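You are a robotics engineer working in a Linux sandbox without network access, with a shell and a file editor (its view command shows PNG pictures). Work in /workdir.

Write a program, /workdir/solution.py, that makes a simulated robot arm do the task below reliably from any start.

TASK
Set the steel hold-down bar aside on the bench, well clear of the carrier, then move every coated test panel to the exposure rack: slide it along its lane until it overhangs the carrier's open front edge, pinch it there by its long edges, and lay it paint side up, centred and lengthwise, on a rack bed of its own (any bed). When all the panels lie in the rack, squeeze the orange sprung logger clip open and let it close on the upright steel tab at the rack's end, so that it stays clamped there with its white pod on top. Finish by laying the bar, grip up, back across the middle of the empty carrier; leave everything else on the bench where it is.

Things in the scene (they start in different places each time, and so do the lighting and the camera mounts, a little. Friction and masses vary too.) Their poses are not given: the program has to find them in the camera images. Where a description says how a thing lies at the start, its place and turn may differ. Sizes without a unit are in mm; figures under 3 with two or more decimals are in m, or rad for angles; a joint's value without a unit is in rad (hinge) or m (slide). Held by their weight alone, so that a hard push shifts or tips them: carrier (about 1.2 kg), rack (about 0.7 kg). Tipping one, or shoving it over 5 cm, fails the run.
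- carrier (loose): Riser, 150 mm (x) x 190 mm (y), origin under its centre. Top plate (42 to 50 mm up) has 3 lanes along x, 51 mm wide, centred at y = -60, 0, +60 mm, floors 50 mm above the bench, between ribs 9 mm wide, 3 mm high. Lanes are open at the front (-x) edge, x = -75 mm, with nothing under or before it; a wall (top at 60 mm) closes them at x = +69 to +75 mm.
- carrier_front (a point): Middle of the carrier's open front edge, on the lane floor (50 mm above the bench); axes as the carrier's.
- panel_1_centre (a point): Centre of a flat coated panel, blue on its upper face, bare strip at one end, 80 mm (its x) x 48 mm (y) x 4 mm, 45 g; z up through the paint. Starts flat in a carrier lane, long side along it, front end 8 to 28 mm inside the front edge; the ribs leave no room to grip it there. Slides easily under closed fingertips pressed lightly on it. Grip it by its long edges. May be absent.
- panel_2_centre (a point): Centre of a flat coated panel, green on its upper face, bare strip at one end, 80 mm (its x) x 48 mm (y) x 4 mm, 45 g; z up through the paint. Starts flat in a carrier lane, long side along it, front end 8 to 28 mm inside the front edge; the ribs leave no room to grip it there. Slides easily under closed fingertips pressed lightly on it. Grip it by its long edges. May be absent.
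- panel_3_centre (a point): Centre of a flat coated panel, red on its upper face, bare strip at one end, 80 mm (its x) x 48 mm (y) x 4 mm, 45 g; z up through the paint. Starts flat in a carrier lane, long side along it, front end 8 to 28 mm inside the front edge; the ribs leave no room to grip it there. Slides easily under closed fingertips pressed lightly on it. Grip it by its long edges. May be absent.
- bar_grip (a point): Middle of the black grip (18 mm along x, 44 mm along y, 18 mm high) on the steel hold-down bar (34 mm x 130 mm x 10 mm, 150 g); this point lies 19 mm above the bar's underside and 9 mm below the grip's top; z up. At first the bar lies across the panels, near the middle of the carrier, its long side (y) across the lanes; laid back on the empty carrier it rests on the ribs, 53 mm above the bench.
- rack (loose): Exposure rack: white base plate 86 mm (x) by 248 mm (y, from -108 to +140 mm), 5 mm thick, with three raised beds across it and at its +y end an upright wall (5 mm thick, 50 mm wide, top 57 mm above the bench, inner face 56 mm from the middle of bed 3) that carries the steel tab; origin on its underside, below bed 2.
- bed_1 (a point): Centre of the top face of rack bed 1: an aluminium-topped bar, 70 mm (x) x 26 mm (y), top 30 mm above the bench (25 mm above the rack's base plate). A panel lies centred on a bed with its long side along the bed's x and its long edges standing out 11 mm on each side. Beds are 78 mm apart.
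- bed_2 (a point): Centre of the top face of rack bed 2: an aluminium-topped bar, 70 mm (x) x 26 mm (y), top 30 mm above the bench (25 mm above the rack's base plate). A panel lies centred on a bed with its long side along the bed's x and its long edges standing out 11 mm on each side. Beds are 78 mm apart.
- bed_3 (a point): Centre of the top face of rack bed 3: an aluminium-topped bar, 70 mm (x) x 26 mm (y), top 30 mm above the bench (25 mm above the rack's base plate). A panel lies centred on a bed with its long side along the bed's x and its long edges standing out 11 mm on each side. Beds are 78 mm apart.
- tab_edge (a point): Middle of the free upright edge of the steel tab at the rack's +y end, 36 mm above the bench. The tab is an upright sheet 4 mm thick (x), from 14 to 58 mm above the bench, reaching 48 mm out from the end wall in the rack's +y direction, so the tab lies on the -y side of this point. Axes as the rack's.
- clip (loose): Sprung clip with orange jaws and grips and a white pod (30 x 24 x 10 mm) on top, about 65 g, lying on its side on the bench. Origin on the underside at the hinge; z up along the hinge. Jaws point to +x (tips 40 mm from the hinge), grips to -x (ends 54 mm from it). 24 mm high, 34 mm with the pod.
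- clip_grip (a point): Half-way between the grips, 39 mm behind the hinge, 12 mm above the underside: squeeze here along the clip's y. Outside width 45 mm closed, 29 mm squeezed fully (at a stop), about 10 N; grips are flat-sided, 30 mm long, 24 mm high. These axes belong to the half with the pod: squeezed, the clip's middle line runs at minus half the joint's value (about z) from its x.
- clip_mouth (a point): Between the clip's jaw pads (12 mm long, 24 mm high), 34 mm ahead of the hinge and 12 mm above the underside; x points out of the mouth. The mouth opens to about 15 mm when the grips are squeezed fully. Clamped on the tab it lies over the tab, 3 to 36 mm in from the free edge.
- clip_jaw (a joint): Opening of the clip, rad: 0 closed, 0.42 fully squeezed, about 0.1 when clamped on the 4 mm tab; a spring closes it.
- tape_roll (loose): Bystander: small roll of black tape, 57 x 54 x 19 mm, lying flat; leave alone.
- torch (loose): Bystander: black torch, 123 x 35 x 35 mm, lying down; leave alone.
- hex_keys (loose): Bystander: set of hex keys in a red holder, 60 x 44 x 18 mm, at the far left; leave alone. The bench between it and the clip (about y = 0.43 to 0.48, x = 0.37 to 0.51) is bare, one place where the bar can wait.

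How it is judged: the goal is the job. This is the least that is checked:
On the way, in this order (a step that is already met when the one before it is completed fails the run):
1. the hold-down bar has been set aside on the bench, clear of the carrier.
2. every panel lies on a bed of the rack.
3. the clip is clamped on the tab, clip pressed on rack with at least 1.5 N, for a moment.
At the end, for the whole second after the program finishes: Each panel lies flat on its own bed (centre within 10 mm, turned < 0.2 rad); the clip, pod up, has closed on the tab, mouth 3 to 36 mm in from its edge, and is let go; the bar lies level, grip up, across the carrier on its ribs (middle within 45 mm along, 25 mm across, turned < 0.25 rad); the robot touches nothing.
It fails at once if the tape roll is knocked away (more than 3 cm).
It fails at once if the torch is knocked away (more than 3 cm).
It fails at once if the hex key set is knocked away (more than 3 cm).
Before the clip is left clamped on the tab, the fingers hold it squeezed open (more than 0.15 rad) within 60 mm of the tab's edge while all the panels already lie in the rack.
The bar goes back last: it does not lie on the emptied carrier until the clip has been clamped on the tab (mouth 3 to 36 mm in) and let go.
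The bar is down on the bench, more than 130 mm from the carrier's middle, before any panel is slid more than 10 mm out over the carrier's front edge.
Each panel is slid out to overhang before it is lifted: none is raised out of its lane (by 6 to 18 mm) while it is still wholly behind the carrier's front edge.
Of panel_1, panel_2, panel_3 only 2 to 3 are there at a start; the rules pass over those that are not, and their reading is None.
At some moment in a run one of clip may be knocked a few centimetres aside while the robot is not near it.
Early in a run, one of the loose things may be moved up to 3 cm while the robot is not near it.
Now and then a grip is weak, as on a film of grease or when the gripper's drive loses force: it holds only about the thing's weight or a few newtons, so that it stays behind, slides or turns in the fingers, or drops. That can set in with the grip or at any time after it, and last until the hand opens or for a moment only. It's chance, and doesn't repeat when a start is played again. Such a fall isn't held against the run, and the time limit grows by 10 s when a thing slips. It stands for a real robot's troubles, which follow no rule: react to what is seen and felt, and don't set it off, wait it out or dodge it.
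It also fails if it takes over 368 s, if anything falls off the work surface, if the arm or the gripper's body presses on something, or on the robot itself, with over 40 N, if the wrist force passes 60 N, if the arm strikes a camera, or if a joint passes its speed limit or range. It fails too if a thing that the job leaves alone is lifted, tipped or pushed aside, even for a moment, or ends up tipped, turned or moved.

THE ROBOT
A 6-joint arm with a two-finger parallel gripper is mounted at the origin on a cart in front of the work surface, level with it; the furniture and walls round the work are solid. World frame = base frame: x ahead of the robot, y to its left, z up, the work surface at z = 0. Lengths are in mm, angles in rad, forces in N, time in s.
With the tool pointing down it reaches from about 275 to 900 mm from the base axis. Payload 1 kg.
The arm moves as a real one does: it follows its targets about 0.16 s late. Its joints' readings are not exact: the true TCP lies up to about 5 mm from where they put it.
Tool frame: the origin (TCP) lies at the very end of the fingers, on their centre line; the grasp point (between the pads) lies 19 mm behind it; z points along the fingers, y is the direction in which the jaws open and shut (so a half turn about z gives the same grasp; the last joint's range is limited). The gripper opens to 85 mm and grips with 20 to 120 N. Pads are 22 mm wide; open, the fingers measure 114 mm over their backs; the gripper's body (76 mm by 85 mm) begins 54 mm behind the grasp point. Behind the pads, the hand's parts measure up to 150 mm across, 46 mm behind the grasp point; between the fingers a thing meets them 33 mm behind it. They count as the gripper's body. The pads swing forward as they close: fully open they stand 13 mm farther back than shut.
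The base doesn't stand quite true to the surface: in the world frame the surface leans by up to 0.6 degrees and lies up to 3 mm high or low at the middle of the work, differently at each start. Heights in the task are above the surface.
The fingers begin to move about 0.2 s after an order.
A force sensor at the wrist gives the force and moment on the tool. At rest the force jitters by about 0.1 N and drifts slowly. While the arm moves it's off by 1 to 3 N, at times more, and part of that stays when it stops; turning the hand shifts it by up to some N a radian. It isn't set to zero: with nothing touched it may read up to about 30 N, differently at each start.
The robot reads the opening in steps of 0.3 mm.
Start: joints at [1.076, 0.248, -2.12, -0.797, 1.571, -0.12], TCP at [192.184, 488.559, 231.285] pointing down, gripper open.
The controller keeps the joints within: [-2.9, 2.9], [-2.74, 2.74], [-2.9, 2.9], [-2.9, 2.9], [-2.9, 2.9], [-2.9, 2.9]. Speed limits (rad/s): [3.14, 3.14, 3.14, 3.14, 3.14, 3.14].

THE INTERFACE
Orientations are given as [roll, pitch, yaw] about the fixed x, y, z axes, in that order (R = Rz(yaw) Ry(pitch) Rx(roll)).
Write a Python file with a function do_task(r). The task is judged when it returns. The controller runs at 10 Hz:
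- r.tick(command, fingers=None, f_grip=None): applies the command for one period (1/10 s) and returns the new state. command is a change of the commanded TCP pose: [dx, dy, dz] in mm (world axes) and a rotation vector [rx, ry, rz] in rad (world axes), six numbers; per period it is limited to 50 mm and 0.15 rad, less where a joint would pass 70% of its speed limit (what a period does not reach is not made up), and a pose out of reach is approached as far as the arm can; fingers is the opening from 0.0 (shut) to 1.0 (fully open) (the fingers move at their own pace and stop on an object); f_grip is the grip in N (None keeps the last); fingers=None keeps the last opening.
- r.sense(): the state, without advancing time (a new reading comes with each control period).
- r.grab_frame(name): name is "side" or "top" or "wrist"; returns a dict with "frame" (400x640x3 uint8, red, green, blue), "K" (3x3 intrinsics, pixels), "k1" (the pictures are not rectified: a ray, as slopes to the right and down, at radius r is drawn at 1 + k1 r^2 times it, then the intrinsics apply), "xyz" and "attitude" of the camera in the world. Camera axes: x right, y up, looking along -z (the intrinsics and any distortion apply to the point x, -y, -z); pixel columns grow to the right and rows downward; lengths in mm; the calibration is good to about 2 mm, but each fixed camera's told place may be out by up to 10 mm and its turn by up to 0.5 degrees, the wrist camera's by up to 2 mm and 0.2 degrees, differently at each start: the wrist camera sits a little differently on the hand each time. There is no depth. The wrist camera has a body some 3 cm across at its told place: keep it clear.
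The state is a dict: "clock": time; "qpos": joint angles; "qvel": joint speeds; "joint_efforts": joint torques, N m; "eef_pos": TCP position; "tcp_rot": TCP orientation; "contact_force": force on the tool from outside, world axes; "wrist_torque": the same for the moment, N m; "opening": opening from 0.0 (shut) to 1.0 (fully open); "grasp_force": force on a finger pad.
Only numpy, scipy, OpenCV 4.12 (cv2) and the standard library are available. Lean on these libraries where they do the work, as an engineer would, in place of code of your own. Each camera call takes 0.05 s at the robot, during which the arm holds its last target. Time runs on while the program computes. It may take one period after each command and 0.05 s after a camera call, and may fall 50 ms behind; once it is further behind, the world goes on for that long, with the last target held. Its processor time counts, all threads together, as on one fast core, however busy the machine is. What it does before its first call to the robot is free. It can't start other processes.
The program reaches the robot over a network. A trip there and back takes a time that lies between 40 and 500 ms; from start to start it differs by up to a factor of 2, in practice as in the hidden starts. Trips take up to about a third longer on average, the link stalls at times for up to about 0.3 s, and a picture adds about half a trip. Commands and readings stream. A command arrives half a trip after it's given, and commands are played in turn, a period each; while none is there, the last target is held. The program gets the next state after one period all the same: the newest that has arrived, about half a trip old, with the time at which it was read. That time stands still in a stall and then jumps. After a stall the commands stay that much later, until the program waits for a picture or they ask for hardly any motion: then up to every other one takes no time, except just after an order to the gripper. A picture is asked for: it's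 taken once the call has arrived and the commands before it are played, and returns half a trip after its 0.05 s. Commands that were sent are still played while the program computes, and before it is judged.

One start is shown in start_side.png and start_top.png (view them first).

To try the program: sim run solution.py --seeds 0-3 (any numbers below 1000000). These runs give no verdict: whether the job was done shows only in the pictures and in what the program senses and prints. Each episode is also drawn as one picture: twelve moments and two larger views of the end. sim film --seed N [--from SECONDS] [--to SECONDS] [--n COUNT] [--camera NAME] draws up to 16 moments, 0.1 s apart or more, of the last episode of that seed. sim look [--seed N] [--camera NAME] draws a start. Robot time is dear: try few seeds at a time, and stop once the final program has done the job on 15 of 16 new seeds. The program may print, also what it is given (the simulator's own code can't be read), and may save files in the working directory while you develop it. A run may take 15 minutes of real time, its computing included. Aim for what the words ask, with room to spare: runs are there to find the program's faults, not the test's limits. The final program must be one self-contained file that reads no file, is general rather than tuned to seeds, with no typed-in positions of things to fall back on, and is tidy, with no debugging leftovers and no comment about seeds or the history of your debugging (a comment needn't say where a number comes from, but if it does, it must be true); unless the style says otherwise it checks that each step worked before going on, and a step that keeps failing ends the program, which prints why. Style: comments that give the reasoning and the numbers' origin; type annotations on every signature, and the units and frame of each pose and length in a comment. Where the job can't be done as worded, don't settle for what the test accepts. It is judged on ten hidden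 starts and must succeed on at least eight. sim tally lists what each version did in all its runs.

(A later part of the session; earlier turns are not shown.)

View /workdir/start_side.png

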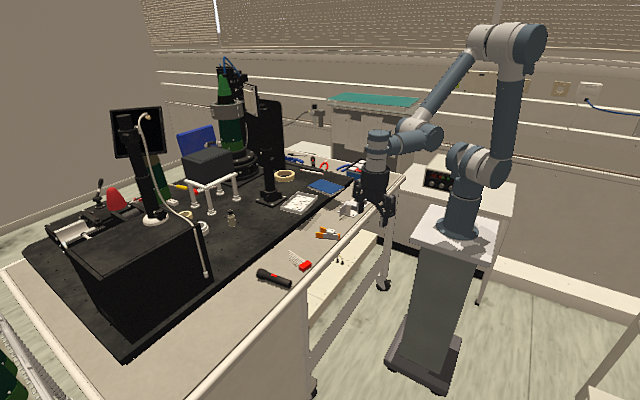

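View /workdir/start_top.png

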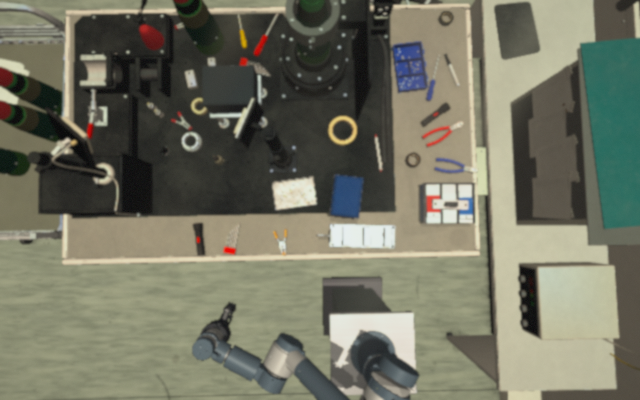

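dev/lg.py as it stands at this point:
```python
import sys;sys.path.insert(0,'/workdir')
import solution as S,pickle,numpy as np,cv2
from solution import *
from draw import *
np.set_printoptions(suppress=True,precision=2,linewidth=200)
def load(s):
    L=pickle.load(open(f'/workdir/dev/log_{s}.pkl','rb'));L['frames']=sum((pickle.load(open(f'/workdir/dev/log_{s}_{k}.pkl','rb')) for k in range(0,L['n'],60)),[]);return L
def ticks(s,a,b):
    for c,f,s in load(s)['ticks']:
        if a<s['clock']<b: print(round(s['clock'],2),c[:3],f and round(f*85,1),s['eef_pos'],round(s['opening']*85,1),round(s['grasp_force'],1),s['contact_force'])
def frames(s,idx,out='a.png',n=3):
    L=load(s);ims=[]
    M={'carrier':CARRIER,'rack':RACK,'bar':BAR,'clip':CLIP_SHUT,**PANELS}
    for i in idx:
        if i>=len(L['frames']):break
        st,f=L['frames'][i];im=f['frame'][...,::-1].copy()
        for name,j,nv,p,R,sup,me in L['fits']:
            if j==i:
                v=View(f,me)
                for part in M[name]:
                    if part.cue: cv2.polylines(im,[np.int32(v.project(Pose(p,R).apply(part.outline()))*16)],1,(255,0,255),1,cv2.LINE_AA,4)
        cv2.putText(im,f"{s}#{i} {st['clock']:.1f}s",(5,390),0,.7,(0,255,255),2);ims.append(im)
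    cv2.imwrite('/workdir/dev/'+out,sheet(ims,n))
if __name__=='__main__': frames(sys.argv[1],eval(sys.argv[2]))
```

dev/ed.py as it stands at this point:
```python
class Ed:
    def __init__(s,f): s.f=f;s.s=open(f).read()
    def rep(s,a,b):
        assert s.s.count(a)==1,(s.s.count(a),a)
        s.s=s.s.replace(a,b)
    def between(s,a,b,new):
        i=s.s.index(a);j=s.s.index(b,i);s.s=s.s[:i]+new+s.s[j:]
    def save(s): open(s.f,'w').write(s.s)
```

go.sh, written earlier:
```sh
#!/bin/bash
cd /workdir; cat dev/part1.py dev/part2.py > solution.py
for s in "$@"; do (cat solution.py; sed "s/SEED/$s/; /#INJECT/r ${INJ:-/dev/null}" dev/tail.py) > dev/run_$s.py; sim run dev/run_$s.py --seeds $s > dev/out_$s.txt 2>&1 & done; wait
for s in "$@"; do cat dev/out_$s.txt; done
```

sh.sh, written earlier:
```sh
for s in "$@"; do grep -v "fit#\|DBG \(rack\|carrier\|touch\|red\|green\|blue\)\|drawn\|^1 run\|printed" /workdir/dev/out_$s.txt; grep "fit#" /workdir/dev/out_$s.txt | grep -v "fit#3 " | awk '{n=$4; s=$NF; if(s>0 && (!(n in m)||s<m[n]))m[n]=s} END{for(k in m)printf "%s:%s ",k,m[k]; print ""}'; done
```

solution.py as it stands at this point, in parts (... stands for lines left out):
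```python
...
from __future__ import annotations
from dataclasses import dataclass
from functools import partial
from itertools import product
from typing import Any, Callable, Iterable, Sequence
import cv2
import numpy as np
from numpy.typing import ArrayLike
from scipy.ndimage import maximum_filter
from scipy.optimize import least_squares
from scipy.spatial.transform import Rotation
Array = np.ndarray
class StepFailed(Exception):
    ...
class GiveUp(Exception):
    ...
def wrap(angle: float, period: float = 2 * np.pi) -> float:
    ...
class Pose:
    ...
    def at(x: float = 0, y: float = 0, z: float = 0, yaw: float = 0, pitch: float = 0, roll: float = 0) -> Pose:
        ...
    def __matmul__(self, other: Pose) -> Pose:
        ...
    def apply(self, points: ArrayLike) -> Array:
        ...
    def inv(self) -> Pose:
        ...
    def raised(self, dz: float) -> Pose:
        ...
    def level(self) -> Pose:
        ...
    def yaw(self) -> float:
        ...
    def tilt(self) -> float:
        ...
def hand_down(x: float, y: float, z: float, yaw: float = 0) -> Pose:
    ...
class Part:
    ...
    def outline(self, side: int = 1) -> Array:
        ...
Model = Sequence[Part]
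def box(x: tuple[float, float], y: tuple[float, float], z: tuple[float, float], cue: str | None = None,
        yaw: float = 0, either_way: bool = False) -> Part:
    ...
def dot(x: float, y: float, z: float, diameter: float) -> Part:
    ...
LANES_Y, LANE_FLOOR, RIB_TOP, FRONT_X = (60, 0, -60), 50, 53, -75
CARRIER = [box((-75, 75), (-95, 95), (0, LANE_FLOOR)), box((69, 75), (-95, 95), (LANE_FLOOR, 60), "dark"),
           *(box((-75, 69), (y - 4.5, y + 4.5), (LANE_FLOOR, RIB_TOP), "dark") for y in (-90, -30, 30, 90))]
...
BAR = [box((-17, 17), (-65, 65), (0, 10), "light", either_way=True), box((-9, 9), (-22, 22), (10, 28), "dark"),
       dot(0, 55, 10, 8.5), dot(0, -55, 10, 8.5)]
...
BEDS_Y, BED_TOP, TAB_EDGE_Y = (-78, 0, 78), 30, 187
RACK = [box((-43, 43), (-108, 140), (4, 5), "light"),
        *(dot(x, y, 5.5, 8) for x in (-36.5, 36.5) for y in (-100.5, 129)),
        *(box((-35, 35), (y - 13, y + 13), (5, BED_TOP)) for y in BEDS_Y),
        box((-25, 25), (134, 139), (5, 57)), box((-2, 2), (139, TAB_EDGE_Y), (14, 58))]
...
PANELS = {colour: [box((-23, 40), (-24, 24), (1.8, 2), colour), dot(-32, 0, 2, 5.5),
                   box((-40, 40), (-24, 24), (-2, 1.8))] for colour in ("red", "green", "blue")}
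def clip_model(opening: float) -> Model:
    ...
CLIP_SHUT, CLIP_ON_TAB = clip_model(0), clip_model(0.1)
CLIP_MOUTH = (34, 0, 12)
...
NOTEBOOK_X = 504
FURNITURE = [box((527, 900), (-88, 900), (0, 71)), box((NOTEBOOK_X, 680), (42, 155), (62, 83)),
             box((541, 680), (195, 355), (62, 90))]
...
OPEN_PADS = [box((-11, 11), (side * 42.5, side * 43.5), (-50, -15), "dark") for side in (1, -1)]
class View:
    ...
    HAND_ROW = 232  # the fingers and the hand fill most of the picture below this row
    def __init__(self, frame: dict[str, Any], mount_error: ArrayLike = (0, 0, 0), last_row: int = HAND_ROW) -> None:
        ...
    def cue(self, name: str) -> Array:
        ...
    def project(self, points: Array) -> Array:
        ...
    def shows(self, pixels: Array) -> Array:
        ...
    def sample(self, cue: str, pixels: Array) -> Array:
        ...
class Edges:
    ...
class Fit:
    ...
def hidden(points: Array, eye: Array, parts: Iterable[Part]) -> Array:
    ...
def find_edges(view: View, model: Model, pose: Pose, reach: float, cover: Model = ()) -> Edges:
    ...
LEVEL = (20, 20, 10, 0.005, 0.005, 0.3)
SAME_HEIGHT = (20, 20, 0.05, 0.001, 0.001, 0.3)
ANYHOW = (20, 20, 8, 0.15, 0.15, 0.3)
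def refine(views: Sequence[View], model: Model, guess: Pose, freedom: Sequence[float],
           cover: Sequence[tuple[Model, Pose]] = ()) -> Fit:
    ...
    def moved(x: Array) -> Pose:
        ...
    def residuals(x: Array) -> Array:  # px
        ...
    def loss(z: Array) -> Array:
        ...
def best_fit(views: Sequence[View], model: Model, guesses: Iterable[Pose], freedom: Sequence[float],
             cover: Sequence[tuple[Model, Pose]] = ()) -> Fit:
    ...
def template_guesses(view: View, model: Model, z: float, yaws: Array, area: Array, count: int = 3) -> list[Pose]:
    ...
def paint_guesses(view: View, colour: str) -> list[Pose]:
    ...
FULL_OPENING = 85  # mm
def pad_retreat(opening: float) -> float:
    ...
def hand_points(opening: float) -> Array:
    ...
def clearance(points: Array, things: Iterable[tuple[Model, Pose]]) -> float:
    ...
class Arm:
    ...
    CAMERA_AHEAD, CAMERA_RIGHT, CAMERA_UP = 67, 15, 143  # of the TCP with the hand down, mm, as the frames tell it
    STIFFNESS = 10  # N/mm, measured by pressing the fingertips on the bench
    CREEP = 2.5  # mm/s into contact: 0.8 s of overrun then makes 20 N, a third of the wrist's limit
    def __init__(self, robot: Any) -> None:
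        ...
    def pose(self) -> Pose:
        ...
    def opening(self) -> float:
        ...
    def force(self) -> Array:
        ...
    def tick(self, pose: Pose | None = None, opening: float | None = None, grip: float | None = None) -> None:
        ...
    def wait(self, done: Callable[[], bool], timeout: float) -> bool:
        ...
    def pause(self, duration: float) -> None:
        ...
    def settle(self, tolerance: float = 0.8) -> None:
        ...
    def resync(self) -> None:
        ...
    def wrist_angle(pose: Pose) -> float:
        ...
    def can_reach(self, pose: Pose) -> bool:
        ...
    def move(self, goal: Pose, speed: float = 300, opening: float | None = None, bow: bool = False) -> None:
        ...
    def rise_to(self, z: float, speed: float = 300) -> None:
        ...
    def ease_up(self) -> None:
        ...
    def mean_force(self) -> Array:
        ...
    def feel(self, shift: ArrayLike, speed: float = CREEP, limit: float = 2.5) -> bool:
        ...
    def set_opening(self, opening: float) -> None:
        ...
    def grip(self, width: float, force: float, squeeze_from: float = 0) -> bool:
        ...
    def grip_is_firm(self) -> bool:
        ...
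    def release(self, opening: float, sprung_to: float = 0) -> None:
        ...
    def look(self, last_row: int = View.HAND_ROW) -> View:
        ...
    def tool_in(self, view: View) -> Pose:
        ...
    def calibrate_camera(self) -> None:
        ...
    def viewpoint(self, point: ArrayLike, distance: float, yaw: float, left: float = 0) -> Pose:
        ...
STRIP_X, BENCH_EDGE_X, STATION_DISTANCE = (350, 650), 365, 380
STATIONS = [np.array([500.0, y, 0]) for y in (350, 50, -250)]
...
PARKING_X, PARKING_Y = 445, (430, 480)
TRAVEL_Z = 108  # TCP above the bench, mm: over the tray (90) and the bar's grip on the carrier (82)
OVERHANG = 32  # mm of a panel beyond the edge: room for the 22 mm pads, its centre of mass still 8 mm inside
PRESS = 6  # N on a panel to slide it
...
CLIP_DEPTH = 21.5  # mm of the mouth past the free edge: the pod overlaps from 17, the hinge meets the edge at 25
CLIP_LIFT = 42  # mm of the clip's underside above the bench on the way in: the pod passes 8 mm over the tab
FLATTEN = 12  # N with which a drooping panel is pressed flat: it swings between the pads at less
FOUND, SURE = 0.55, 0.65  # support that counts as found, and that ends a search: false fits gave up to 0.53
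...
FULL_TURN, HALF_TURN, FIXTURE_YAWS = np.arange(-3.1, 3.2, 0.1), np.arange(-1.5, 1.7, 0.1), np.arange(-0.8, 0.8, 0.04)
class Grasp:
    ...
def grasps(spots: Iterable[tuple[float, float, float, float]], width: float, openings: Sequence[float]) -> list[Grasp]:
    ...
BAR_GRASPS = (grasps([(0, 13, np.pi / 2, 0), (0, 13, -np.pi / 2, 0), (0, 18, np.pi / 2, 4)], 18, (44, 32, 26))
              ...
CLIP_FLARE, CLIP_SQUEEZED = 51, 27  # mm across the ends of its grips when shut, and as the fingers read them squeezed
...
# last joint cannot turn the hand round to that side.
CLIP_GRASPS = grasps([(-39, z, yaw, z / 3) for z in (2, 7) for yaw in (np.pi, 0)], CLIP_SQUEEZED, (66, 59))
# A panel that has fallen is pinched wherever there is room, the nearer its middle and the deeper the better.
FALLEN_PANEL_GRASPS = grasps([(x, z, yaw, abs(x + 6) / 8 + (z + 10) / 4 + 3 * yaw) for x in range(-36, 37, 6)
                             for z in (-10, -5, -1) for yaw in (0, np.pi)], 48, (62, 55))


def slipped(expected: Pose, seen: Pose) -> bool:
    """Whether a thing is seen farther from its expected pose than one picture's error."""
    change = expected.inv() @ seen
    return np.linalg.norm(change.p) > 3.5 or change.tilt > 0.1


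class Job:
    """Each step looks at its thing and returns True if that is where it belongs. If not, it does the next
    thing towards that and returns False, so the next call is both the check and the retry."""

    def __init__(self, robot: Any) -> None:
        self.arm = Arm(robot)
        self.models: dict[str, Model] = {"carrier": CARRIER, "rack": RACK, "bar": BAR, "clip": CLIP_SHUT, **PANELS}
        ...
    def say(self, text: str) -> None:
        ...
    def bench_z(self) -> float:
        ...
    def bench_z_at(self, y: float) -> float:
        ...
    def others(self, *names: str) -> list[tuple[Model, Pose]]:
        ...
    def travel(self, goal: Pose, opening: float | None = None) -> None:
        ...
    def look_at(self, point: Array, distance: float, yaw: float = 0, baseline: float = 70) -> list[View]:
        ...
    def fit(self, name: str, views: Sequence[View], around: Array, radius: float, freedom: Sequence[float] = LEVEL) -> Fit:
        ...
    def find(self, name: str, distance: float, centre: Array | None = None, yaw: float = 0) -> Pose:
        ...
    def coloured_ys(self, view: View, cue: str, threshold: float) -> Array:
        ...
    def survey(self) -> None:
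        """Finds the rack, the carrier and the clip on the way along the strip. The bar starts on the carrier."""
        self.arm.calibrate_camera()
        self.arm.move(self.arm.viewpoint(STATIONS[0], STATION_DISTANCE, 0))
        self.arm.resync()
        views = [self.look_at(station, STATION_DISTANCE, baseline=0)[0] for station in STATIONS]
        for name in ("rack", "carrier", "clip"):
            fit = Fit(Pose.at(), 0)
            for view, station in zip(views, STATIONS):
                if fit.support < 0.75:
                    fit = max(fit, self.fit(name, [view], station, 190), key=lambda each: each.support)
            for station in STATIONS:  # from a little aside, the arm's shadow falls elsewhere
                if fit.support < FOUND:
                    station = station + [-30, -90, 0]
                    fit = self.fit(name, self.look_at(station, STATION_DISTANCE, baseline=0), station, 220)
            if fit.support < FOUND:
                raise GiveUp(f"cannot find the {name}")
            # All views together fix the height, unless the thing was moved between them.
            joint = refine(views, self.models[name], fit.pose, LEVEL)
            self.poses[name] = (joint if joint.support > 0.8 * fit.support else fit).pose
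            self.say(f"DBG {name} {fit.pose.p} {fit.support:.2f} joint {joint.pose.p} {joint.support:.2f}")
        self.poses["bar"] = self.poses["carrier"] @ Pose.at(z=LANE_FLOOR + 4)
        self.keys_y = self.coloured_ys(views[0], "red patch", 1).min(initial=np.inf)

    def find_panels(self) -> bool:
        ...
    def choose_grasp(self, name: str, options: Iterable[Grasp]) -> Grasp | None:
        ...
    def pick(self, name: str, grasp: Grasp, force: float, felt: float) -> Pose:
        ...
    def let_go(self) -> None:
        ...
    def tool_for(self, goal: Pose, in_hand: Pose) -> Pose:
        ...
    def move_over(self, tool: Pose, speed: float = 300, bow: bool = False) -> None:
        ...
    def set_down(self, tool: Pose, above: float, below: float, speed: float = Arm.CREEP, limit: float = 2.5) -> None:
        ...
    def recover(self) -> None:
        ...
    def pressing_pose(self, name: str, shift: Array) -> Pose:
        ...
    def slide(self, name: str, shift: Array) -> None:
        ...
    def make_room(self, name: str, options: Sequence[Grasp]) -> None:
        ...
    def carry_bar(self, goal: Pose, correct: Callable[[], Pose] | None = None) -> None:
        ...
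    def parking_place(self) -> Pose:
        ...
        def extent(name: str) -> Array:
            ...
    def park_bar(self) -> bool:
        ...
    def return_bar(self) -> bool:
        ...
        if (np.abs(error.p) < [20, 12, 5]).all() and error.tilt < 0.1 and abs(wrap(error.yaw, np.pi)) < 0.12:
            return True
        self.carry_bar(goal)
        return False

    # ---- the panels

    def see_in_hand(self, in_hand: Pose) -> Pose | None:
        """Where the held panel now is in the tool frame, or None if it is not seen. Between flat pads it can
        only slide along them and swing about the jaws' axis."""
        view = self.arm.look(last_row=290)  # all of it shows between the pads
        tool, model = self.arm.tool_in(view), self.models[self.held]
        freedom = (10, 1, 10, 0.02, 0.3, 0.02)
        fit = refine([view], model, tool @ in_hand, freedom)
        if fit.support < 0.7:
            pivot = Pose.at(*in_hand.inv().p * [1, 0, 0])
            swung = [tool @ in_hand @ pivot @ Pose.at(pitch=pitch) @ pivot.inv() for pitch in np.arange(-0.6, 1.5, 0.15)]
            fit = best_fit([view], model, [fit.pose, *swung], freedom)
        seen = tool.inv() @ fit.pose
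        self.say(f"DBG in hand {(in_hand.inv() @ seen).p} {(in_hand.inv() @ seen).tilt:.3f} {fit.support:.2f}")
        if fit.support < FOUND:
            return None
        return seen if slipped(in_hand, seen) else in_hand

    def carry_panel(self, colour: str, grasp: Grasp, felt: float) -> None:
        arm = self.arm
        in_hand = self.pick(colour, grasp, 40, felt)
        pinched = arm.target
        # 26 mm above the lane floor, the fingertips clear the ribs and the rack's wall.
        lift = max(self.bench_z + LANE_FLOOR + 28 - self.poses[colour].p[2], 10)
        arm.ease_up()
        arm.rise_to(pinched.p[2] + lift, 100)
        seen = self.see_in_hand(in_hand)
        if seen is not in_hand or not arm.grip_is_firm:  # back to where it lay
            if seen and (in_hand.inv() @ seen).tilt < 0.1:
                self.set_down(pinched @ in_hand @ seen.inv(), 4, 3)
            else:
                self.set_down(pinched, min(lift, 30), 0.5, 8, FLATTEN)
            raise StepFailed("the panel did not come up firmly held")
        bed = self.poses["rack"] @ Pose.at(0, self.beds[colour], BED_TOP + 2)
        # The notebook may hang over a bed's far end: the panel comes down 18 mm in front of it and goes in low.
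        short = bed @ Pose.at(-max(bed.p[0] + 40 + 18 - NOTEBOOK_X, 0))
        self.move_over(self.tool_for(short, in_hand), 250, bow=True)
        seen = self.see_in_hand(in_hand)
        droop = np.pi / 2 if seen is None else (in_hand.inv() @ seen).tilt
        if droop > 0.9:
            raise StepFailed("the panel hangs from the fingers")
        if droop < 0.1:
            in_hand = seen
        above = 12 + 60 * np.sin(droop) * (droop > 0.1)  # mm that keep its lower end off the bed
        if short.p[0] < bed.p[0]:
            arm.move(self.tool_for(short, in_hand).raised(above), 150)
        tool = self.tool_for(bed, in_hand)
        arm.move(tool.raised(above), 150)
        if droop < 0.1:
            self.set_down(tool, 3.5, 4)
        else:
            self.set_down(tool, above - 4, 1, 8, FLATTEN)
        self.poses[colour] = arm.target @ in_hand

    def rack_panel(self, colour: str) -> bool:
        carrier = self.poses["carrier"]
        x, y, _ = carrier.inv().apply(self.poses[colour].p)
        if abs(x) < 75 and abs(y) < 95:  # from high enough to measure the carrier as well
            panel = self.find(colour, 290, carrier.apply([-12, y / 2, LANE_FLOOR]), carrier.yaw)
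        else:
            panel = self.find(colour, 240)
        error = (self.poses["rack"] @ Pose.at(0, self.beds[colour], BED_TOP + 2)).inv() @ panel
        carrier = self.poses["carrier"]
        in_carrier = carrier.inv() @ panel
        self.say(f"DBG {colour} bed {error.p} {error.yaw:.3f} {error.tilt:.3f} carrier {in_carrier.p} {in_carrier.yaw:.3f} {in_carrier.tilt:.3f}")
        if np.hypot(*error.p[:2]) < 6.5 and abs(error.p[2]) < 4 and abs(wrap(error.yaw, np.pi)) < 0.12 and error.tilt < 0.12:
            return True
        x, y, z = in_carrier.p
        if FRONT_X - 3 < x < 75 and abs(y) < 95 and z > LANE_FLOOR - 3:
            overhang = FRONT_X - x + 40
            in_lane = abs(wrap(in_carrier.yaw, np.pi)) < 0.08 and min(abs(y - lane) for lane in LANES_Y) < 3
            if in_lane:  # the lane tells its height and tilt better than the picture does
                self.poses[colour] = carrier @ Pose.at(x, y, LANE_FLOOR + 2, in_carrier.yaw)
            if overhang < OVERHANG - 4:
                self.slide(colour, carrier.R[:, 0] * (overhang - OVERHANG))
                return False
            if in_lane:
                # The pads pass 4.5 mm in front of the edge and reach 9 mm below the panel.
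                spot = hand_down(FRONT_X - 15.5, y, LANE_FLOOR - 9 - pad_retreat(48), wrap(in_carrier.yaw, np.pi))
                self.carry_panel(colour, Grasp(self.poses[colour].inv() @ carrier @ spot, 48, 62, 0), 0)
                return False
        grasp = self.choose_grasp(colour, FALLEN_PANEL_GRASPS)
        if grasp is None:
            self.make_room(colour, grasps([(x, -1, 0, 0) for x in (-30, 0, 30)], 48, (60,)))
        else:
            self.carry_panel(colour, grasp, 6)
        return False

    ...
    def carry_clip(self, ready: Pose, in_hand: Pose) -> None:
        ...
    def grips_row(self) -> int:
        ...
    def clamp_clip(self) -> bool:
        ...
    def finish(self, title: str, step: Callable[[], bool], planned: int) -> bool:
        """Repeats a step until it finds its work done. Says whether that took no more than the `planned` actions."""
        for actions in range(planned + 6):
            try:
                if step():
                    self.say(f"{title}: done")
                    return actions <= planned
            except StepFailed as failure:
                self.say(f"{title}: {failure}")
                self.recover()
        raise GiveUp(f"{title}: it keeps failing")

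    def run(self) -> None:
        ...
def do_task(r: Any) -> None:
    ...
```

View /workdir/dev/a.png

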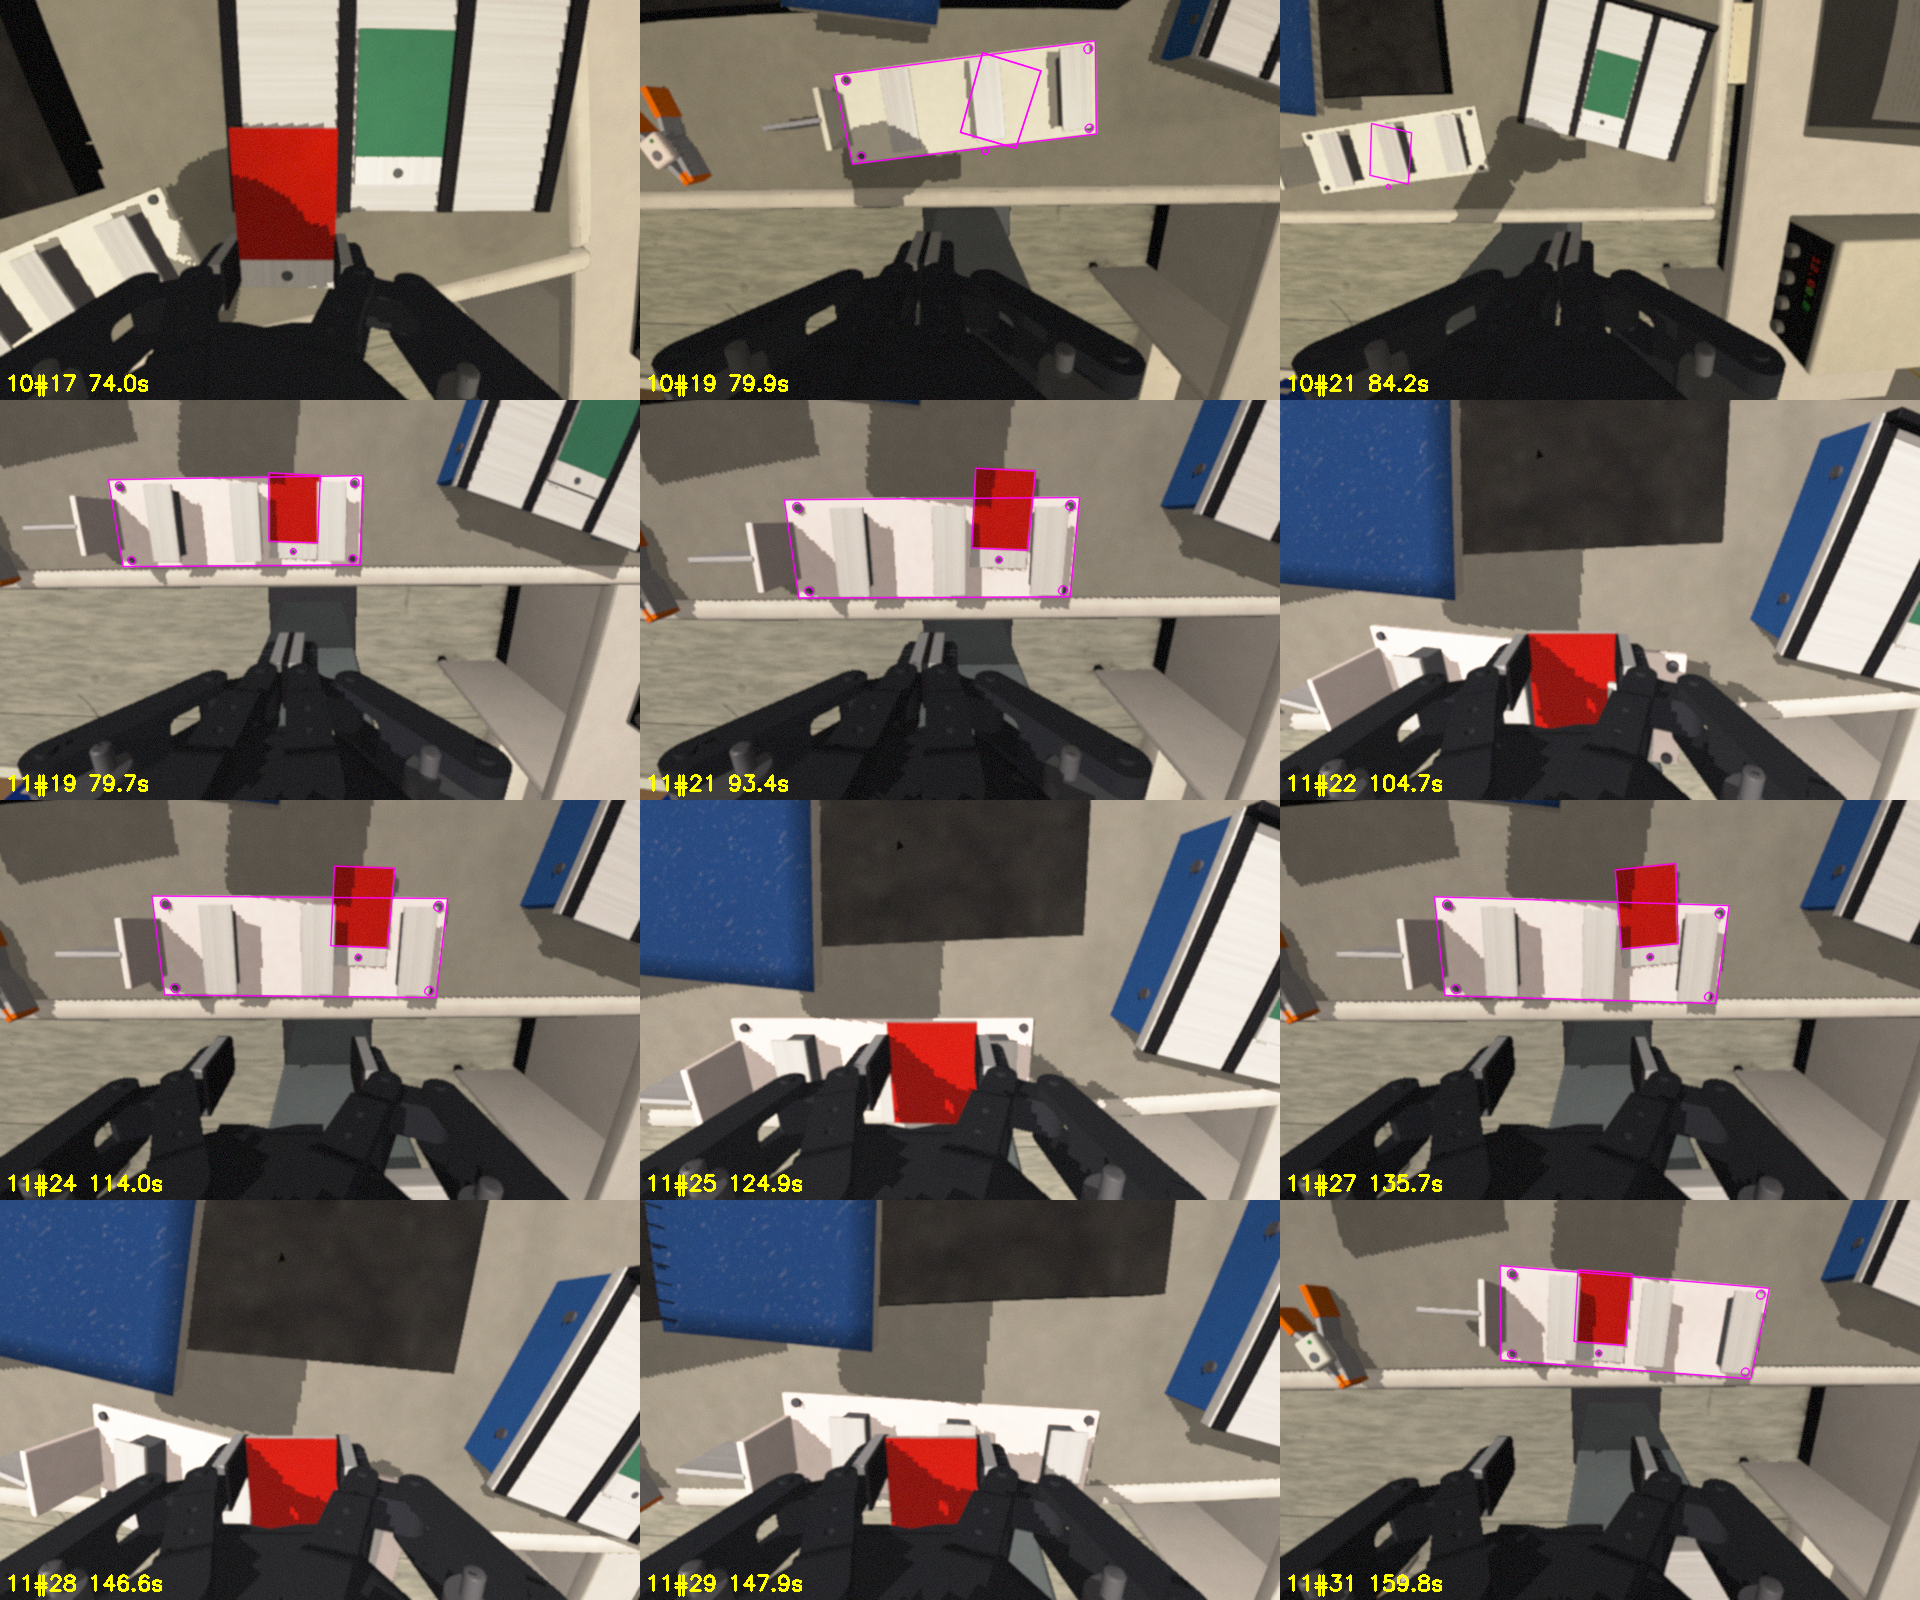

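```bash
cd /workdir; sim film --seed 10 --from 74.6 --to 76.2 --n 12 --camera wrist; sim tally | tail -5; cd dev; python3 -c "
from lg import *; ticks(11,99,110)"
```

```text
picture: /workdir/pics/part_6_10.png
version 23, dev/run_10.py: 1 runs, on seeds 10; peak wrist force 8 N, highest fall 770 mm, largest shift of a thing to be left alone 0 mm
version 24, dev/run_11.py: 1 runs, on seeds 11; peak wrist force 22 N, highest fall 28 mm, largest shift of a thing to be left alone 0 mm
version 25, dev/run_13.py: 1 runs, on seeds 13; peak wrist force 10 N, highest fall 0 mm, largest shift of a thing to be left alone 0 mm
version 26, dev/run_12.py: 1 runs, on seeds 12; peak wrist force 19 N, highest fall 13 mm, largest shift of a thing to be left alone 0 mm
The program as it stands hasn't run.
99.08 [ 0.   0.  -0.3] None [477.01  -7.06   0.57] 62.0 0.0 [-5.4   3.06 -3.12]
99.18 [ 0.   0.  -0.3] None [477.    -7.06   0.27] 62.0 0.0 [-5.56  2.88 -3.04]
99.29 [ 0.   0.  -0.3] None [477.01  -7.05  -0.05] 62.0 0.0 [-5.44  3.09 -3.07]
99.39 [ 0.   0.  -0.3] None [477.01  -7.05  -0.35] 62.0 0.0 [-5.49  3.   -2.99]
99.47 [ 0.   0.  -0.3] None [477.01  -7.06  -0.6 ] 62.0 0.0 [-5.49  2.89 -2.91]
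99.59 [ 0.   0.  -0.3] None [477.01  -7.06  -0.96] 62.0 0.0 [-5.49  3.01 -2.91]
99.69 [ 0.   0.  -0.3] None [477.01  -7.06  -1.26] 62.0 0.0 [-5.65  2.97 -2.97]
99.79 [ 0.   0.  -0.3] None [477.    -7.06  -1.55] 62.0 0.0 [-5.52  3.15 -3.  ]
99.88 [ 0.   0.  -0.3] None [477.01  -7.06  -1.83] 62.0 0.0 [-5.34  2.89 -3.09]
99.99 [ 0.   0.  -0.3] None [477.    -7.06  -2.16] 62.0 0.0 [-5.49  3.05 -3.08]
100.09 [ 0.   0.  -0.3] None [477.01  -7.06  -2.45] 62.0 0.0 [-5.55  3.02 -3.29]
100.17 [ 0.    0.   -0.25] None [477.01  -7.06  -2.7 ] 62.0 0.0 [-5.41  3.01 -3.12]
100.17 [0. 0. 0.] None [477.01  -7.06  -2.7 ] 62.0 0.0 [-5.41  3.01 -3.12]
100.39 [0. 0. 0.] None [477.    -7.05  -3.36] 62.0 0.0 [-5.56  3.11 -3.07]
100.47 [0. 0. 0.] None [477.    -7.05  -3.56] 62.0 0.0 [-5.58  3.02 -2.98]
100.58 [0.   0.   1.47] None [476.99  -7.06  -3.74] 62.0 0.0 [-5.41  3.   -3.14]
100.66 [0.   0.   1.47] None [477.01  -7.06  -3.75] 62.0 0.0 [-5.47  3.02 -3.19]
100.77 [0. 0. 0.] None [477.01  -7.05  -3.75] 62.0 0.0 [-5.48  3.   -3.06]
100.88 [0. 0. 0.] None [477.01  -7.06  -3.76] 62.0 0.0 [-5.41  2.99 -3.03]
100.99 [0. 0. 0.] None [477.21  -7.11  -3.24] 62.0 0.0 [-5.85  3.12 -3.52]
101.09 [0. 0. 0.] None [478.11  -7.23  -1.53] 62.0 0.0 [-5.61  3.18 -3.2 ]
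101.19 [0. 0. 0.] None [478.14  -7.23  -1.04] 62.0 0.0 [-5.62  3.12 -3.17]
101.29 [0. 0. 0.] None [478.16  -7.22  -0.77] 62.0 0.0 [-5.58  3.05 -3.26]
101.38 [0. 0. 0.] None [477.86  -7.18  -0.71] 62.0 0.0 [-5.67  3.11 -3.19]
101.49 [0. 0. 0.] None [477.47  -7.13  -0.75] 62.0 0.0 [-5.47  2.99 -3.31]
101.59 [0. 0. 0.] 0.0 [477.3   -7.11  -0.76] 62.0 0.0 [-5.38  2.99 -3.33]
101.69 [0. 0. 0.] None [477.19  -7.08  -0.77] 62.0 0.0 [-5.46  3.07 -3.26]
101.78 [0. 0. 0.] None [477.12  -7.07  -0.79] 62.0 0.0 [-5.35  3.06 -3.32]
101.88 [0. 0. 0.] None [477.08  -7.07  -0.79] 62.0 0.0 [-5.4   3.06 -3.3 ]
101.97 [0. 0. 0.] None [477.06  -7.07  -0.79] 57.2 0.0 [-5.38  3.13 -3.4 ]
102.09 [0. 0. 0.] None [477.42  -7.14  -0.37] 45.4 40.6 [-5.84  2.92 -1.5 ]
102.18 [0. 0. 0.] None [477.47  -7.14  -0.35] 45.4 40.6 [-5.39  3.09 -1.34]
102.29 [0. 0. 0.] None [477.47  -7.13  -0.37] 45.4 40.6 [-5.38  3.   -1.27]
102.38 [0. 0. 0.] None [477.47  -7.14  -0.36] 45.4 40.6 [-5.44  3.03 -1.28]
102.49 [0. 0. 0.] None [477.47  -7.14  -0.38] 45.4 40.6 [-5.16  3.02 -1.08]
102.58 [ 0.   -0.    0.42] None [477.48  -7.13  -0.38] 45.4 40.7 [-5.07  3.17 -0.95]
102.69 [-0.    0.    0.99] None [477.48  -7.14  -0.39] 45.4 40.7 [-5.04  3.14 -0.97]
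102.79 [0.   0.   1.18] None [477.48  -7.14  -0.39] 45.4 40.7 [-5.02  3.1  -0.87]
102.89 [0.   0.   0.99] None [477.36  -7.13  -0.36] 45.4 40.6 [-5.14  3.04 -1.4 ]
102.99 [0.   0.   0.42] None [476.97  -7.08  -0.26] 45.4 40.8 [-5.51  3.15 -2.82]
103.09 [0.   0.   1.86] None [476.23  -6.87   0.12] 45.4 40.9 [-5.52  3.21 -3.86]
103.19 [ 0.   -0.    5.05] None [476.66  -6.94   1.5 ] 45.4 40.9 [-5.32  3.14 -3.35]
103.29 [-0.    0.    7.45] None [476.83  -6.97   2.48] 45.4 40.9 [-5.64  3.18 -3.55]
103.39 [ 0.   -0.    9.04] None [476.71  -6.96   3.38] 45.4 40.9 [-5.57  3.   -3.79]
103.48 [0.   0.   9.84] None [476.55  -6.95   5.52] 45.4 40.9 [-5.42  2.95 -3.95]
103.59 [0.   0.   9.84] None [476.68  -6.97  11.03] 45.4 40.9 [-5.07  3.15 -4.14]
103.68 [-0.    0.    9.04] None [476.88  -6.99  17.84] 45.4 40.9 [-5.47  2.83 -3.49]
103.78 [0.   0.   7.45] None [475.54  -6.53  25.48] 45.4 41.5 [-6.17  4.13 -8.  ]
103.89 [0.   0.   5.05] None [475.85  -6.56  36.08] 45.4 41.6 [-5.16  3.42 -8.37]
103.99 [0.   0.   1.86] None [475.7   -6.44  45.6 ] 45.4 41.5 [-5.8   3.41 -7.91]
104.09 [0. 0. 0.] None [475.9   -6.35  54.53] 45.4 41.5 [-6.09  4.26 -7.52]
104.19 [0. 0. 0.] None [476.33  -6.62  61.9 ] 45.4 41.6 [-5.6   3.55 -7.74]
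104.29 [0. 0. 0.] None [476.53  -6.59  66.67] 45.4 41.5 [-5.54  3.3  -7.27]
104.78 [0. 0. 0.] None [476.14  -6.83  69.13] 45.4 41.5 [-5.42  3.65 -8.02]
104.88 [ 0. -0. -3.] None [476.18  -6.85  69.22] 45.4 41.5 [-5.44  3.61 -7.88]
104.97 [ 0.   0.  -7.5] None [476.2   -6.89  69.27] 45.4 41.5 [-5.46  3.66 -7.87]
105.08 [ 0.   -0.   -9.75] None [476.21  -6.9   69.28] 45.4 41.5 [-5.46  3.69 -7.82]
105.17 [ 0.    0.   -9.75] None [476.54  -6.96  68.72] 45.4 41.6 [-5.56  3.68 -6.77]
105.26 [ 0.   0.  -7.5] None [477.51  -7.76  65.08] 45.4 41.8 [-4.73  2.11 -6.45]
105.36 [ 0.  0. -3.] None [477.49  -7.67  56.64] 45.4 41.8 [-5.32  2.31 -7.1 ]
105.47 [0. 0. 0.] None [477.92  -7.57  46.71] 45.4 42.5 [-4.97  3.09 -2.84]
105.57 [0. 0. 0.] None [477.63  -7.58  37.94] 45.4 42.3 [-5.67  3.5  -4.84]
105.67 [0. 0. 0.] None [477.11  -7.57  32.12] 45.4 42.3 [-5.19  3.12 -3.91]
105.78 [0. 0. 0.] None [477.2   -7.46  30.07] 45.4 42.3 [-5.48  3.21 -3.56]
105.87 [0. 0. 0.] None [477.42  -7.37  29.85] 45.4 42.3 [-5.38  3.11 -3.54]
105.97 [0. 0. 0.] None [477.43  -7.28  29.7 ] 45.4 42.3 [-5.41  3.2  -3.53]
106.08 [0. 0. 0.] None [477.36  -7.23  29.57] 45.4 42.3 [-5.32  3.24 -3.43]
106.17 [0. 0. 0.] None [477.3   -7.2   29.45] 45.4 42.3 [-5.32  3.15 -3.42]
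106.28 [ 0.   0.  -0.8] None [477.27  -7.17  29.37] 45.4 42.3 [-5.35  3.27 -3.35]
106.36 [ 0.   0.  -0.8] None [477.24  -7.15  29.33] 45.4 42.3 [-5.37  3.13 -3.37]
106.47 [ 0.   0.  -0.8] None [477.22  -7.14  29.25] 45.4 42.3 [-5.45  3.18 -3.46]
106.57 [ 0.   0.  -0.8] None [477.16  -7.13  28.85] 45.4 42.3 [-5.4   3.23 -3.16]
106.66 [ 0.   0.  -0.8] None [476.96  -7.09  28.11] 45.4 42.3 [-5.41  3.05 -3.34]
106.77 [ 0.   0.  -0.8] None [476.76  -7.06  27.18] 45.4 42.3 [-5.52  2.9  -3.54]
106.88 [ 0.   0.  -0.8] None [476.76  -7.05  26.29] 45.4 42.3 [-5.23  3.   -3.68]
106.97 [ 0.   0.  -0.8] None [476.94  -7.09  25.59] 45.4 42.4 [-5.21  3.09 -3.21]
107.07 [ 0.   0.  -0.8] None [477.01  -7.08  24.91] 45.4 42.5 [-5.51  3.17 -2.86]
107.17 [ 0.   0.  -0.8] None [477.4   -7.09  24.47] 45.4 42.8 [-5.65  3.22 -1.01]
107.25 [ 0.   0.  -0.8] None [477.6   -7.08  24.01] 45.4 43.0 [-6.15  3.3   0.55]
107.38 [ 0.   0.  -0.8] None [477.91  -7.08  23.29] 45.4 43.2 [-6.19  3.33  3.15]
107.47 [ 0.   0.  -0.8] None [478.28  -7.1   22.87] 45.4 43.2 [-6.51  3.21  4.76]
107.56 [ 0.   0.  -0.8] None [478.65  -7.11  22.47] 45.4 43.1 [-6.43  3.22  5.75]
107.65 [ 0.   0.  -0.8] None [479.03  -7.13  22.06] 45.4 43.0 [-6.72  2.95  6.97]
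107.77 [ 0.   0.  -0.8] None [479.49  -7.16  21.52] 45.4 42.6 [-6.53  2.91  8.3 ]
107.88 [ 0.   0.  -0.8] None [479.91  -7.17  20.99] 45.4 42.0 [-6.68  3.09  9.44]
107.97 [0.   0.   5.41] None [480.27  -7.17  20.46] 45.4 41.1 [-6.5   3.06 10.08]
108.07 [0. 0. 0.] None [480.53  -7.19  19.91] 45.4 39.6 [-6.03  3.12 10.17]
108.17 [0. 0. 0.] None [477.34  -6.45  16.14] 45.1 44.0 [-6.18  6.12 -3.78]
108.27 [0. 0. 0.] None [477.68  -7.05  17.4 ] 45.1 44.0 [-6.1   3.73 -3.67]
108.38 [0. 0. 0.] None [477.98  -7.3   19.34] 45.1 43.2 [-4.84  2.71 -6.31]
108.47 [0. 0. 0.] None [477.2   -7.2   19.78] 45.1 42.8 [-4.86  2.83 -7.48]
108.58 [0. 0. 0.] None [476.9   -7.18  20.15] 45.1 42.7 [-4.86  2.73 -7.47]
108.67 [0. 0. 0.] None [476.81  -7.18  20.43] 45.1 42.7 [-5.09  2.73 -7.39]
108.78 [0. 0. 0.] 45.1 [476.78  -7.18  20.62] 45.1 42.7 [-5.29  2.79 -7.63]
108.87 [0. 0. 0.] 49.1 [476.76  -7.18  20.71] 45.1 42.6 [-5.45  2.8  -7.55]
108.95 [0. 0. 0.] 53.1 [476.77  -7.16  20.77] 45.1 42.6 [-5.52  2.84 -7.52]
109.08 [0. 0. 0.] 57.1 [476.78  -7.14  20.82] 45.1 42.6 [-5.41  2.95 -7.75]
109.17 [0. 0. 0.] 61.1 [476.78  -7.13  20.85] 45.1 42.6 [-5.53  2.94 -7.71]
109.28 [0. 0. 0.] 62.0 [478.12  -7.08  22.03] 48.9 0.0 [-4.65  3.42 -2.52]
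109.38 [0. 0. 0.] None [477.75  -7.05  21.8 ] 53.1 0.0 [-5.02  2.82 -3.47]
109.47 [0. 0. 0.] None [477.57  -7.04  21.68] 56.9 0.0 [-5.48  3.09 -3.52]
109.58 [0. 0. 0.] None [477.8   -7.09  21.88] 61.1 0.0 [-5.29  2.84 -3.08]
109.67 [ 0.   -0.    0.42] None [477.78  -7.1   21.86] 62.0 0.0 [-5.27  3.01 -3.17]
109.78 [-0.    0.    0.99] None [477.63  -7.07  21.75] 62.0 0.0 [-5.56  3.23 -3.39]
109.88 [0.   0.   1.18] None [477.69  -7.07  21.79] 62.0 0.0 [-5.48  3.15 -3.26]
109.97 [0.   0.   0.99] None [477.89  -7.11  22.09] 62.0 0.0 [-5.43  3.03 -3.44]
```

```bash
cd /workdir/dev; cat > e2.py <<'E'
from ed import Ed
e=Ed('part2.py')
e.between('''    def carry_panel(''','''        above = 12 + 60''','''    def carry_panel(self, colour: str, grasp: Grasp, fallen: bool) -> None:
        """Pinches a panel and lays it on its bed, looking at it in the hand after the lift and above the bed."""
        arm = self.arm
        in_hand = self.pick(colour, grasp, 40, 6 if fallen else 0)
        pinched = arm.target
        # 26 mm above the lane floor, the fingertips clear the ribs and the rack's wall.
        lift = max(self.bench_z + LANE_FLOOR + 28 - self.poses[colour].p[2], 10)
        arm.ease_up()
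        arm.rise_to(pinched.p[2] + lift, 100)
        seen, droop = self.see_in_hand(in_hand)
        if droop > 0.2 or not arm.grip_is_firm:  # back to where it lay
            if droop < 0.1:
                self.set_down(pinched @ in_hand @ seen.inv(), 4, 3)
            else:
                self.set_down(pinched, min(lift, 30), 0.5, 8, FLATTEN)
            raise StepFailed("the panel did not come up firmly held")
        in_hand = seen
        if fallen:  # getting it out from among the beds can shift the rack
            self.find("rack", 250)
        bed = self.poses["rack"] @ Pose.at(0, self.beds[colour], BED_TOP + 2)
        # The notebook may hang over a bed's far end: the panel comes down 18 mm in front of it and goes in low.
        short = bed @ Pose.at(-max(bed.p[0] + 40 + 18 - NOTEBOOK_X, 0))
        self.move_over(self.tool_for(short, in_hand), 250, bow=True)
        seen, droop = self.see_in_hand(in_hand)
        if droop > 0.9:
            raise StepFailed("the panel hangs from the fingers")
        if droop < 0.1:
            in_hand = seen
''')
e.rep('''    def see_in_hand(self, in_hand: Pose) -> Pose | None:
        """Where the held panel now is in the tool frame, or None if it is not seen. Between flat pads it can
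        only slide along them and swing about the jaws' axis."""''','''    def see_in_hand(self, in_hand: Pose) -> tuple[Pose, float]:
        """Where the held panel now is in the tool frame, and by how much it has swung from `in_hand`, rad.
        Between flat pads it can only slide along them and swing about the jaws' axis; if it is not seen,
        it hangs straight down. A change within one picture's error, 3.5 mm and 0.1 rad, is ignored."""''')
e.rep('''        seen = tool.inv() @ fit.pose
        self.say(f"DBG in hand {(in_hand.inv() @ seen).p} {(in_hand.inv() @ seen).tilt:.3f} {fit.support:.2f}")
        if fit.support < FOUND:
            return None
        return seen if slipped(in_hand, seen) else in_hand
''','''        if fit.support < FOUND:
            return in_hand, np.pi / 2
        change = (tool @ in_hand).inv() @ fit.pose
        self.say(f"DBG in hand {change.p} {change.tilt:.3f} {fit.support:.2f}")
        if np.linalg.norm(change.p) < 3.5 and change.tilt < 0.1:
            return in_hand, 0
        return in_hand @ change, change.tilt
''')
e.between('''def slipped(''','''class Job:''','')
e.rep("48, 62, 0), 0)","48, 62, 0), fallen=False)")
e.rep("self.carry_panel(colour, grasp, 6)","self.carry_panel(colour, grasp, fallen=True)")
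e.rep("range(planned + 6)","range(planned + 8)")
e.save()
E
python3 e2.py
(cat inj_base.py; echo "FAULTS=[('clip',lambda j,p:p[2]>35,14,5),('bar',lambda j,p:j.beds and p[1]<rk(j)+60,8,4)]") > inj_14.py
(INJ=dev/inj_14.py ./go.sh 14 >/dev/null &  sleep 2; ./go.sh 15 16 17 >/dev/null; wait); bash sh.sh 14 15 16 17
```

```text
seed 14: stopped at 368.01 s: out of time (368.01 s, 46.98 s of it while the program computed)
  peaks (forces smoothed over 0.04 s; joint_speed as a share of its limit): {'wrist_N': 10.34, 'joint_speed': 0.39}
       9.7 s  DBG clip [434.97 261.54  -4.43] 0.97 joint [434.36 261.55  -2.58] 0.73
      26.7 s  DBG park [335.96 517.59 -55.45 -89.89 310.63 191.59] 532.5881825296754 532.5881825296754 426.7752606862812
      42.5 s  bar aside: done
      50.5 s  counting the panels: done
      74.1 s  DBG in hand [-0.25  0.1   0.15] 0.010 0.91
      76.5 s  DBG in hand [-0.39  0.14 -0.71] 0.038 0.94
      85.2 s  red panel onto the rack: done
     109.7 s  DBG in hand [-0.43  0.08  0.08] 0.013 0.87
     112.0 s  DBG in hand [-0.62  0.15 -0.89] 0.034 0.93
     122.8 s  green panel onto the rack: done
     147.7 s  DBG in hand [-0.71  0.1   0.11] 0.009 0.89
     149.8 s  DBG in hand [-0.92  0.11 -0.63] 0.024 0.95
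     160.7 s  blue panel onto the rack: done
     167.6 s  DBG clip [440.59 243.65  -2.5 ] -2.576 0.028 depth -4.4 -49.2 12.0
     178.2 s  INJECT clip 14 at [455.   315.61  40.12]
     178.7 s  clip onto the tab: it slipped out of the fingers
     203.6 s  DBG clip [459.94 277.08  -3.18] -1.582 0.014 depth -22.4 -1.4 11.5
     214.7 s  DBG grips 103 103
     222.3 s  DBG down True [21.5   0.   46.03]
     235.5 s  DBG clip [460.92 231.55  31.23] -1.575 0.016 depth 23.1 1.0 45.6
     235.5 s  clip onto the tab: done
     239.2 s  red panel onto the rack: done
     242.1 s  green panel onto the rack: done
     245.2 s  blue panel onto the rack: done
     257.1 s  INJECT bar 8 at [449.24  77.27 107.33]
     257.6 s  bar back: it slipped out of the fingers
     274.5 s  bar back: cannot find the bar
     291.6 s  bar back: cannot find the bar
     309.0 s  bar back: cannot find the bar
     326.6 s  bar back: cannot find the bar
     344.4 s  bar back: cannot find the bar
     361.9 s  bar back: cannot find the bar
clip:0.84 red:0.97 carrier:0.86 rack:0.85 blue:0.98 green:0.92 bar:0.24 
seed 15: ran (197.31 s, 11.12 s of it while the program computed)
  peaks (forces smoothed over 0.04 s; joint_speed as a share of its limit): {'wrist_N': 7.9, 'joint_speed': 0.39}
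       9.9 s  DBG clip [441.51 403.56  -6.35] 0.93 joint [441.71 402.84  -2.14] 0.68
      26.9 s  DBG park [472.78 530.   -77.64 -66.88 336.38 350.54] 547.5284676802761 547.5284676802761 501.3911170705716
      41.8 s  bar aside: done
      50.2 s  counting the panels: done
      71.6 s  the grip on the red is weak: gripping again
      75.3 s  DBG in hand [0.53 0.42 1.29] 0.013 0.95
      77.3 s  DBG in hand [0.55 0.51 0.72] 0.043 0.95
      88.6 s  red panel onto the rack: done
     113.6 s  DBG in hand [ 0.14  0.26 -0.41] 0.029 0.95
     115.9 s  DBG in hand [ 0.2   0.25 -0.39] 0.032 0.95
     127.2 s  blue panel onto the rack: done
     134.2 s  DBG clip [403.17 395.91  -4.97] -2.885 0.018 depth -147.1 -43.4 14.1
     146.2 s  DBG grips 102 101
     153.1 s  DBG down True [21.5   0.   47.54]
     166.6 s  DBG clip [429.13 259.5   28.54] -1.432 0.031 depth 20.9 1.2 46.6
     166.6 s  clip onto the tab: done
     195.2 s  bar back: done
clip:0.72 red:1.00 carrier:0.92 rack:0.94 blue:1.00 bar:0.69 
seed 16: ran (209.03 s, 12.07 s of it while the program computed)
  peaks (forces smoothed over 0.04 s; joint_speed as a share of its limit): {'wrist_N': 10.31, 'joint_speed': 0.4}
      10.6 s  DBG clip [421.14 193.5   -1.06] 0.78 joint [420.65 194.41   1.03] 0.60
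      29.5 s  DBG park [ 249.68  530.   -141.12 -197.05  203.61  146.57] 587.5708383692572 587.5708383692572 389.8389653041571
      45.1 s  bar aside: done
      54.7 s  counting the panels: done
      80.2 s  DBG in hand [-0.06  0.19 -0.69] 0.014 0.94
      82.3 s  DBG in hand [-0.18  0.23 -1.55] 0.047 0.95
      93.9 s  red panel onto the rack: done
     120.4 s  DBG in hand [-0.21  0.24 -0.87] 0.029 0.93
     122.5 s  DBG in hand [-0.38  0.18 -1.47] 0.042 0.94
     131.6 s  green panel onto the rack: done
     139.7 s  DBG clip [421.15 197.97   0.  ] -3.079 0.036 depth -80.2 -74.5 10.5
     152.7 s  DBG grips 104 103
     160.6 s  DBG down True [21.5 -0.  45.1]
     175.9 s  DBG clip [460.15 125.85  34.86] -1.567 0.011 depth 22.5 1.2 46.5
     175.9 s  clip onto the tab: done
     206.7 s  bar back: done
clip:0.77 red:0.98 carrier:0.71 rack:0.91 green:1.00 bar:0.75 
seed 17: ran (248.6 s, 13.14 s of it while the program computed)
  peaks (forces smoothed over 0.04 s; joint_speed as a share of its limit): {'wrist_N': 10.44, 'joint_speed': 0.4}
      10.2 s  DBG clip [415.14 352.32  -3.59] 0.92 joint [415.22 352.33  -0.57] 0.85
      28.4 s  DBG park [ 414.04  525.95 -106.56  -56.33  343.79  290.95] 540.9535643699404 540.9535643699404 469.99657209471366
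      44.9 s  bar aside: done
      54.2 s  counting the panels: done
      79.0 s  DBG in hand [-0.13  0.24  0.12] 0.008 0.95
      82.0 s  DBG in hand [-0.27  0.43 -1.22] 0.047 0.96
      93.2 s  red panel onto the rack: done
     120.7 s  DBG in hand [-0.23  0.42 -1.5 ] 0.029 0.95
     123.5 s  DBG in hand [-0.14  0.45 -1.65] 0.042 0.98
     134.8 s  green panel onto the rack: done
     161.6 s  DBG in hand [-0.24  0.43 -1.86] 0.023 0.95
     164.4 s  DBG in hand [-0.26  0.37 -2.26] 0.042 0.97
     175.5 s  blue panel onto the rack: done
     183.2 s  DBG clip [404.14 333.11  -0.87] -2.936 0.033 depth -71.5 -75.9 13.3
     195.5 s  DBG grips 99 99
     202.6 s  DBG down True [21.5   0.   47.26]
     216.5 s  DBG clip [446.1  265.99  32.81] -1.570 0.007 depth 22.5 0.8 48.2
     216.5 s  clip onto the tab: done
     246.4 s  bar back: done
clip:0.86 red:1.00 carrier:0.76 rack:0.90 blue:0.99 green:0.98 bar:0.82
```

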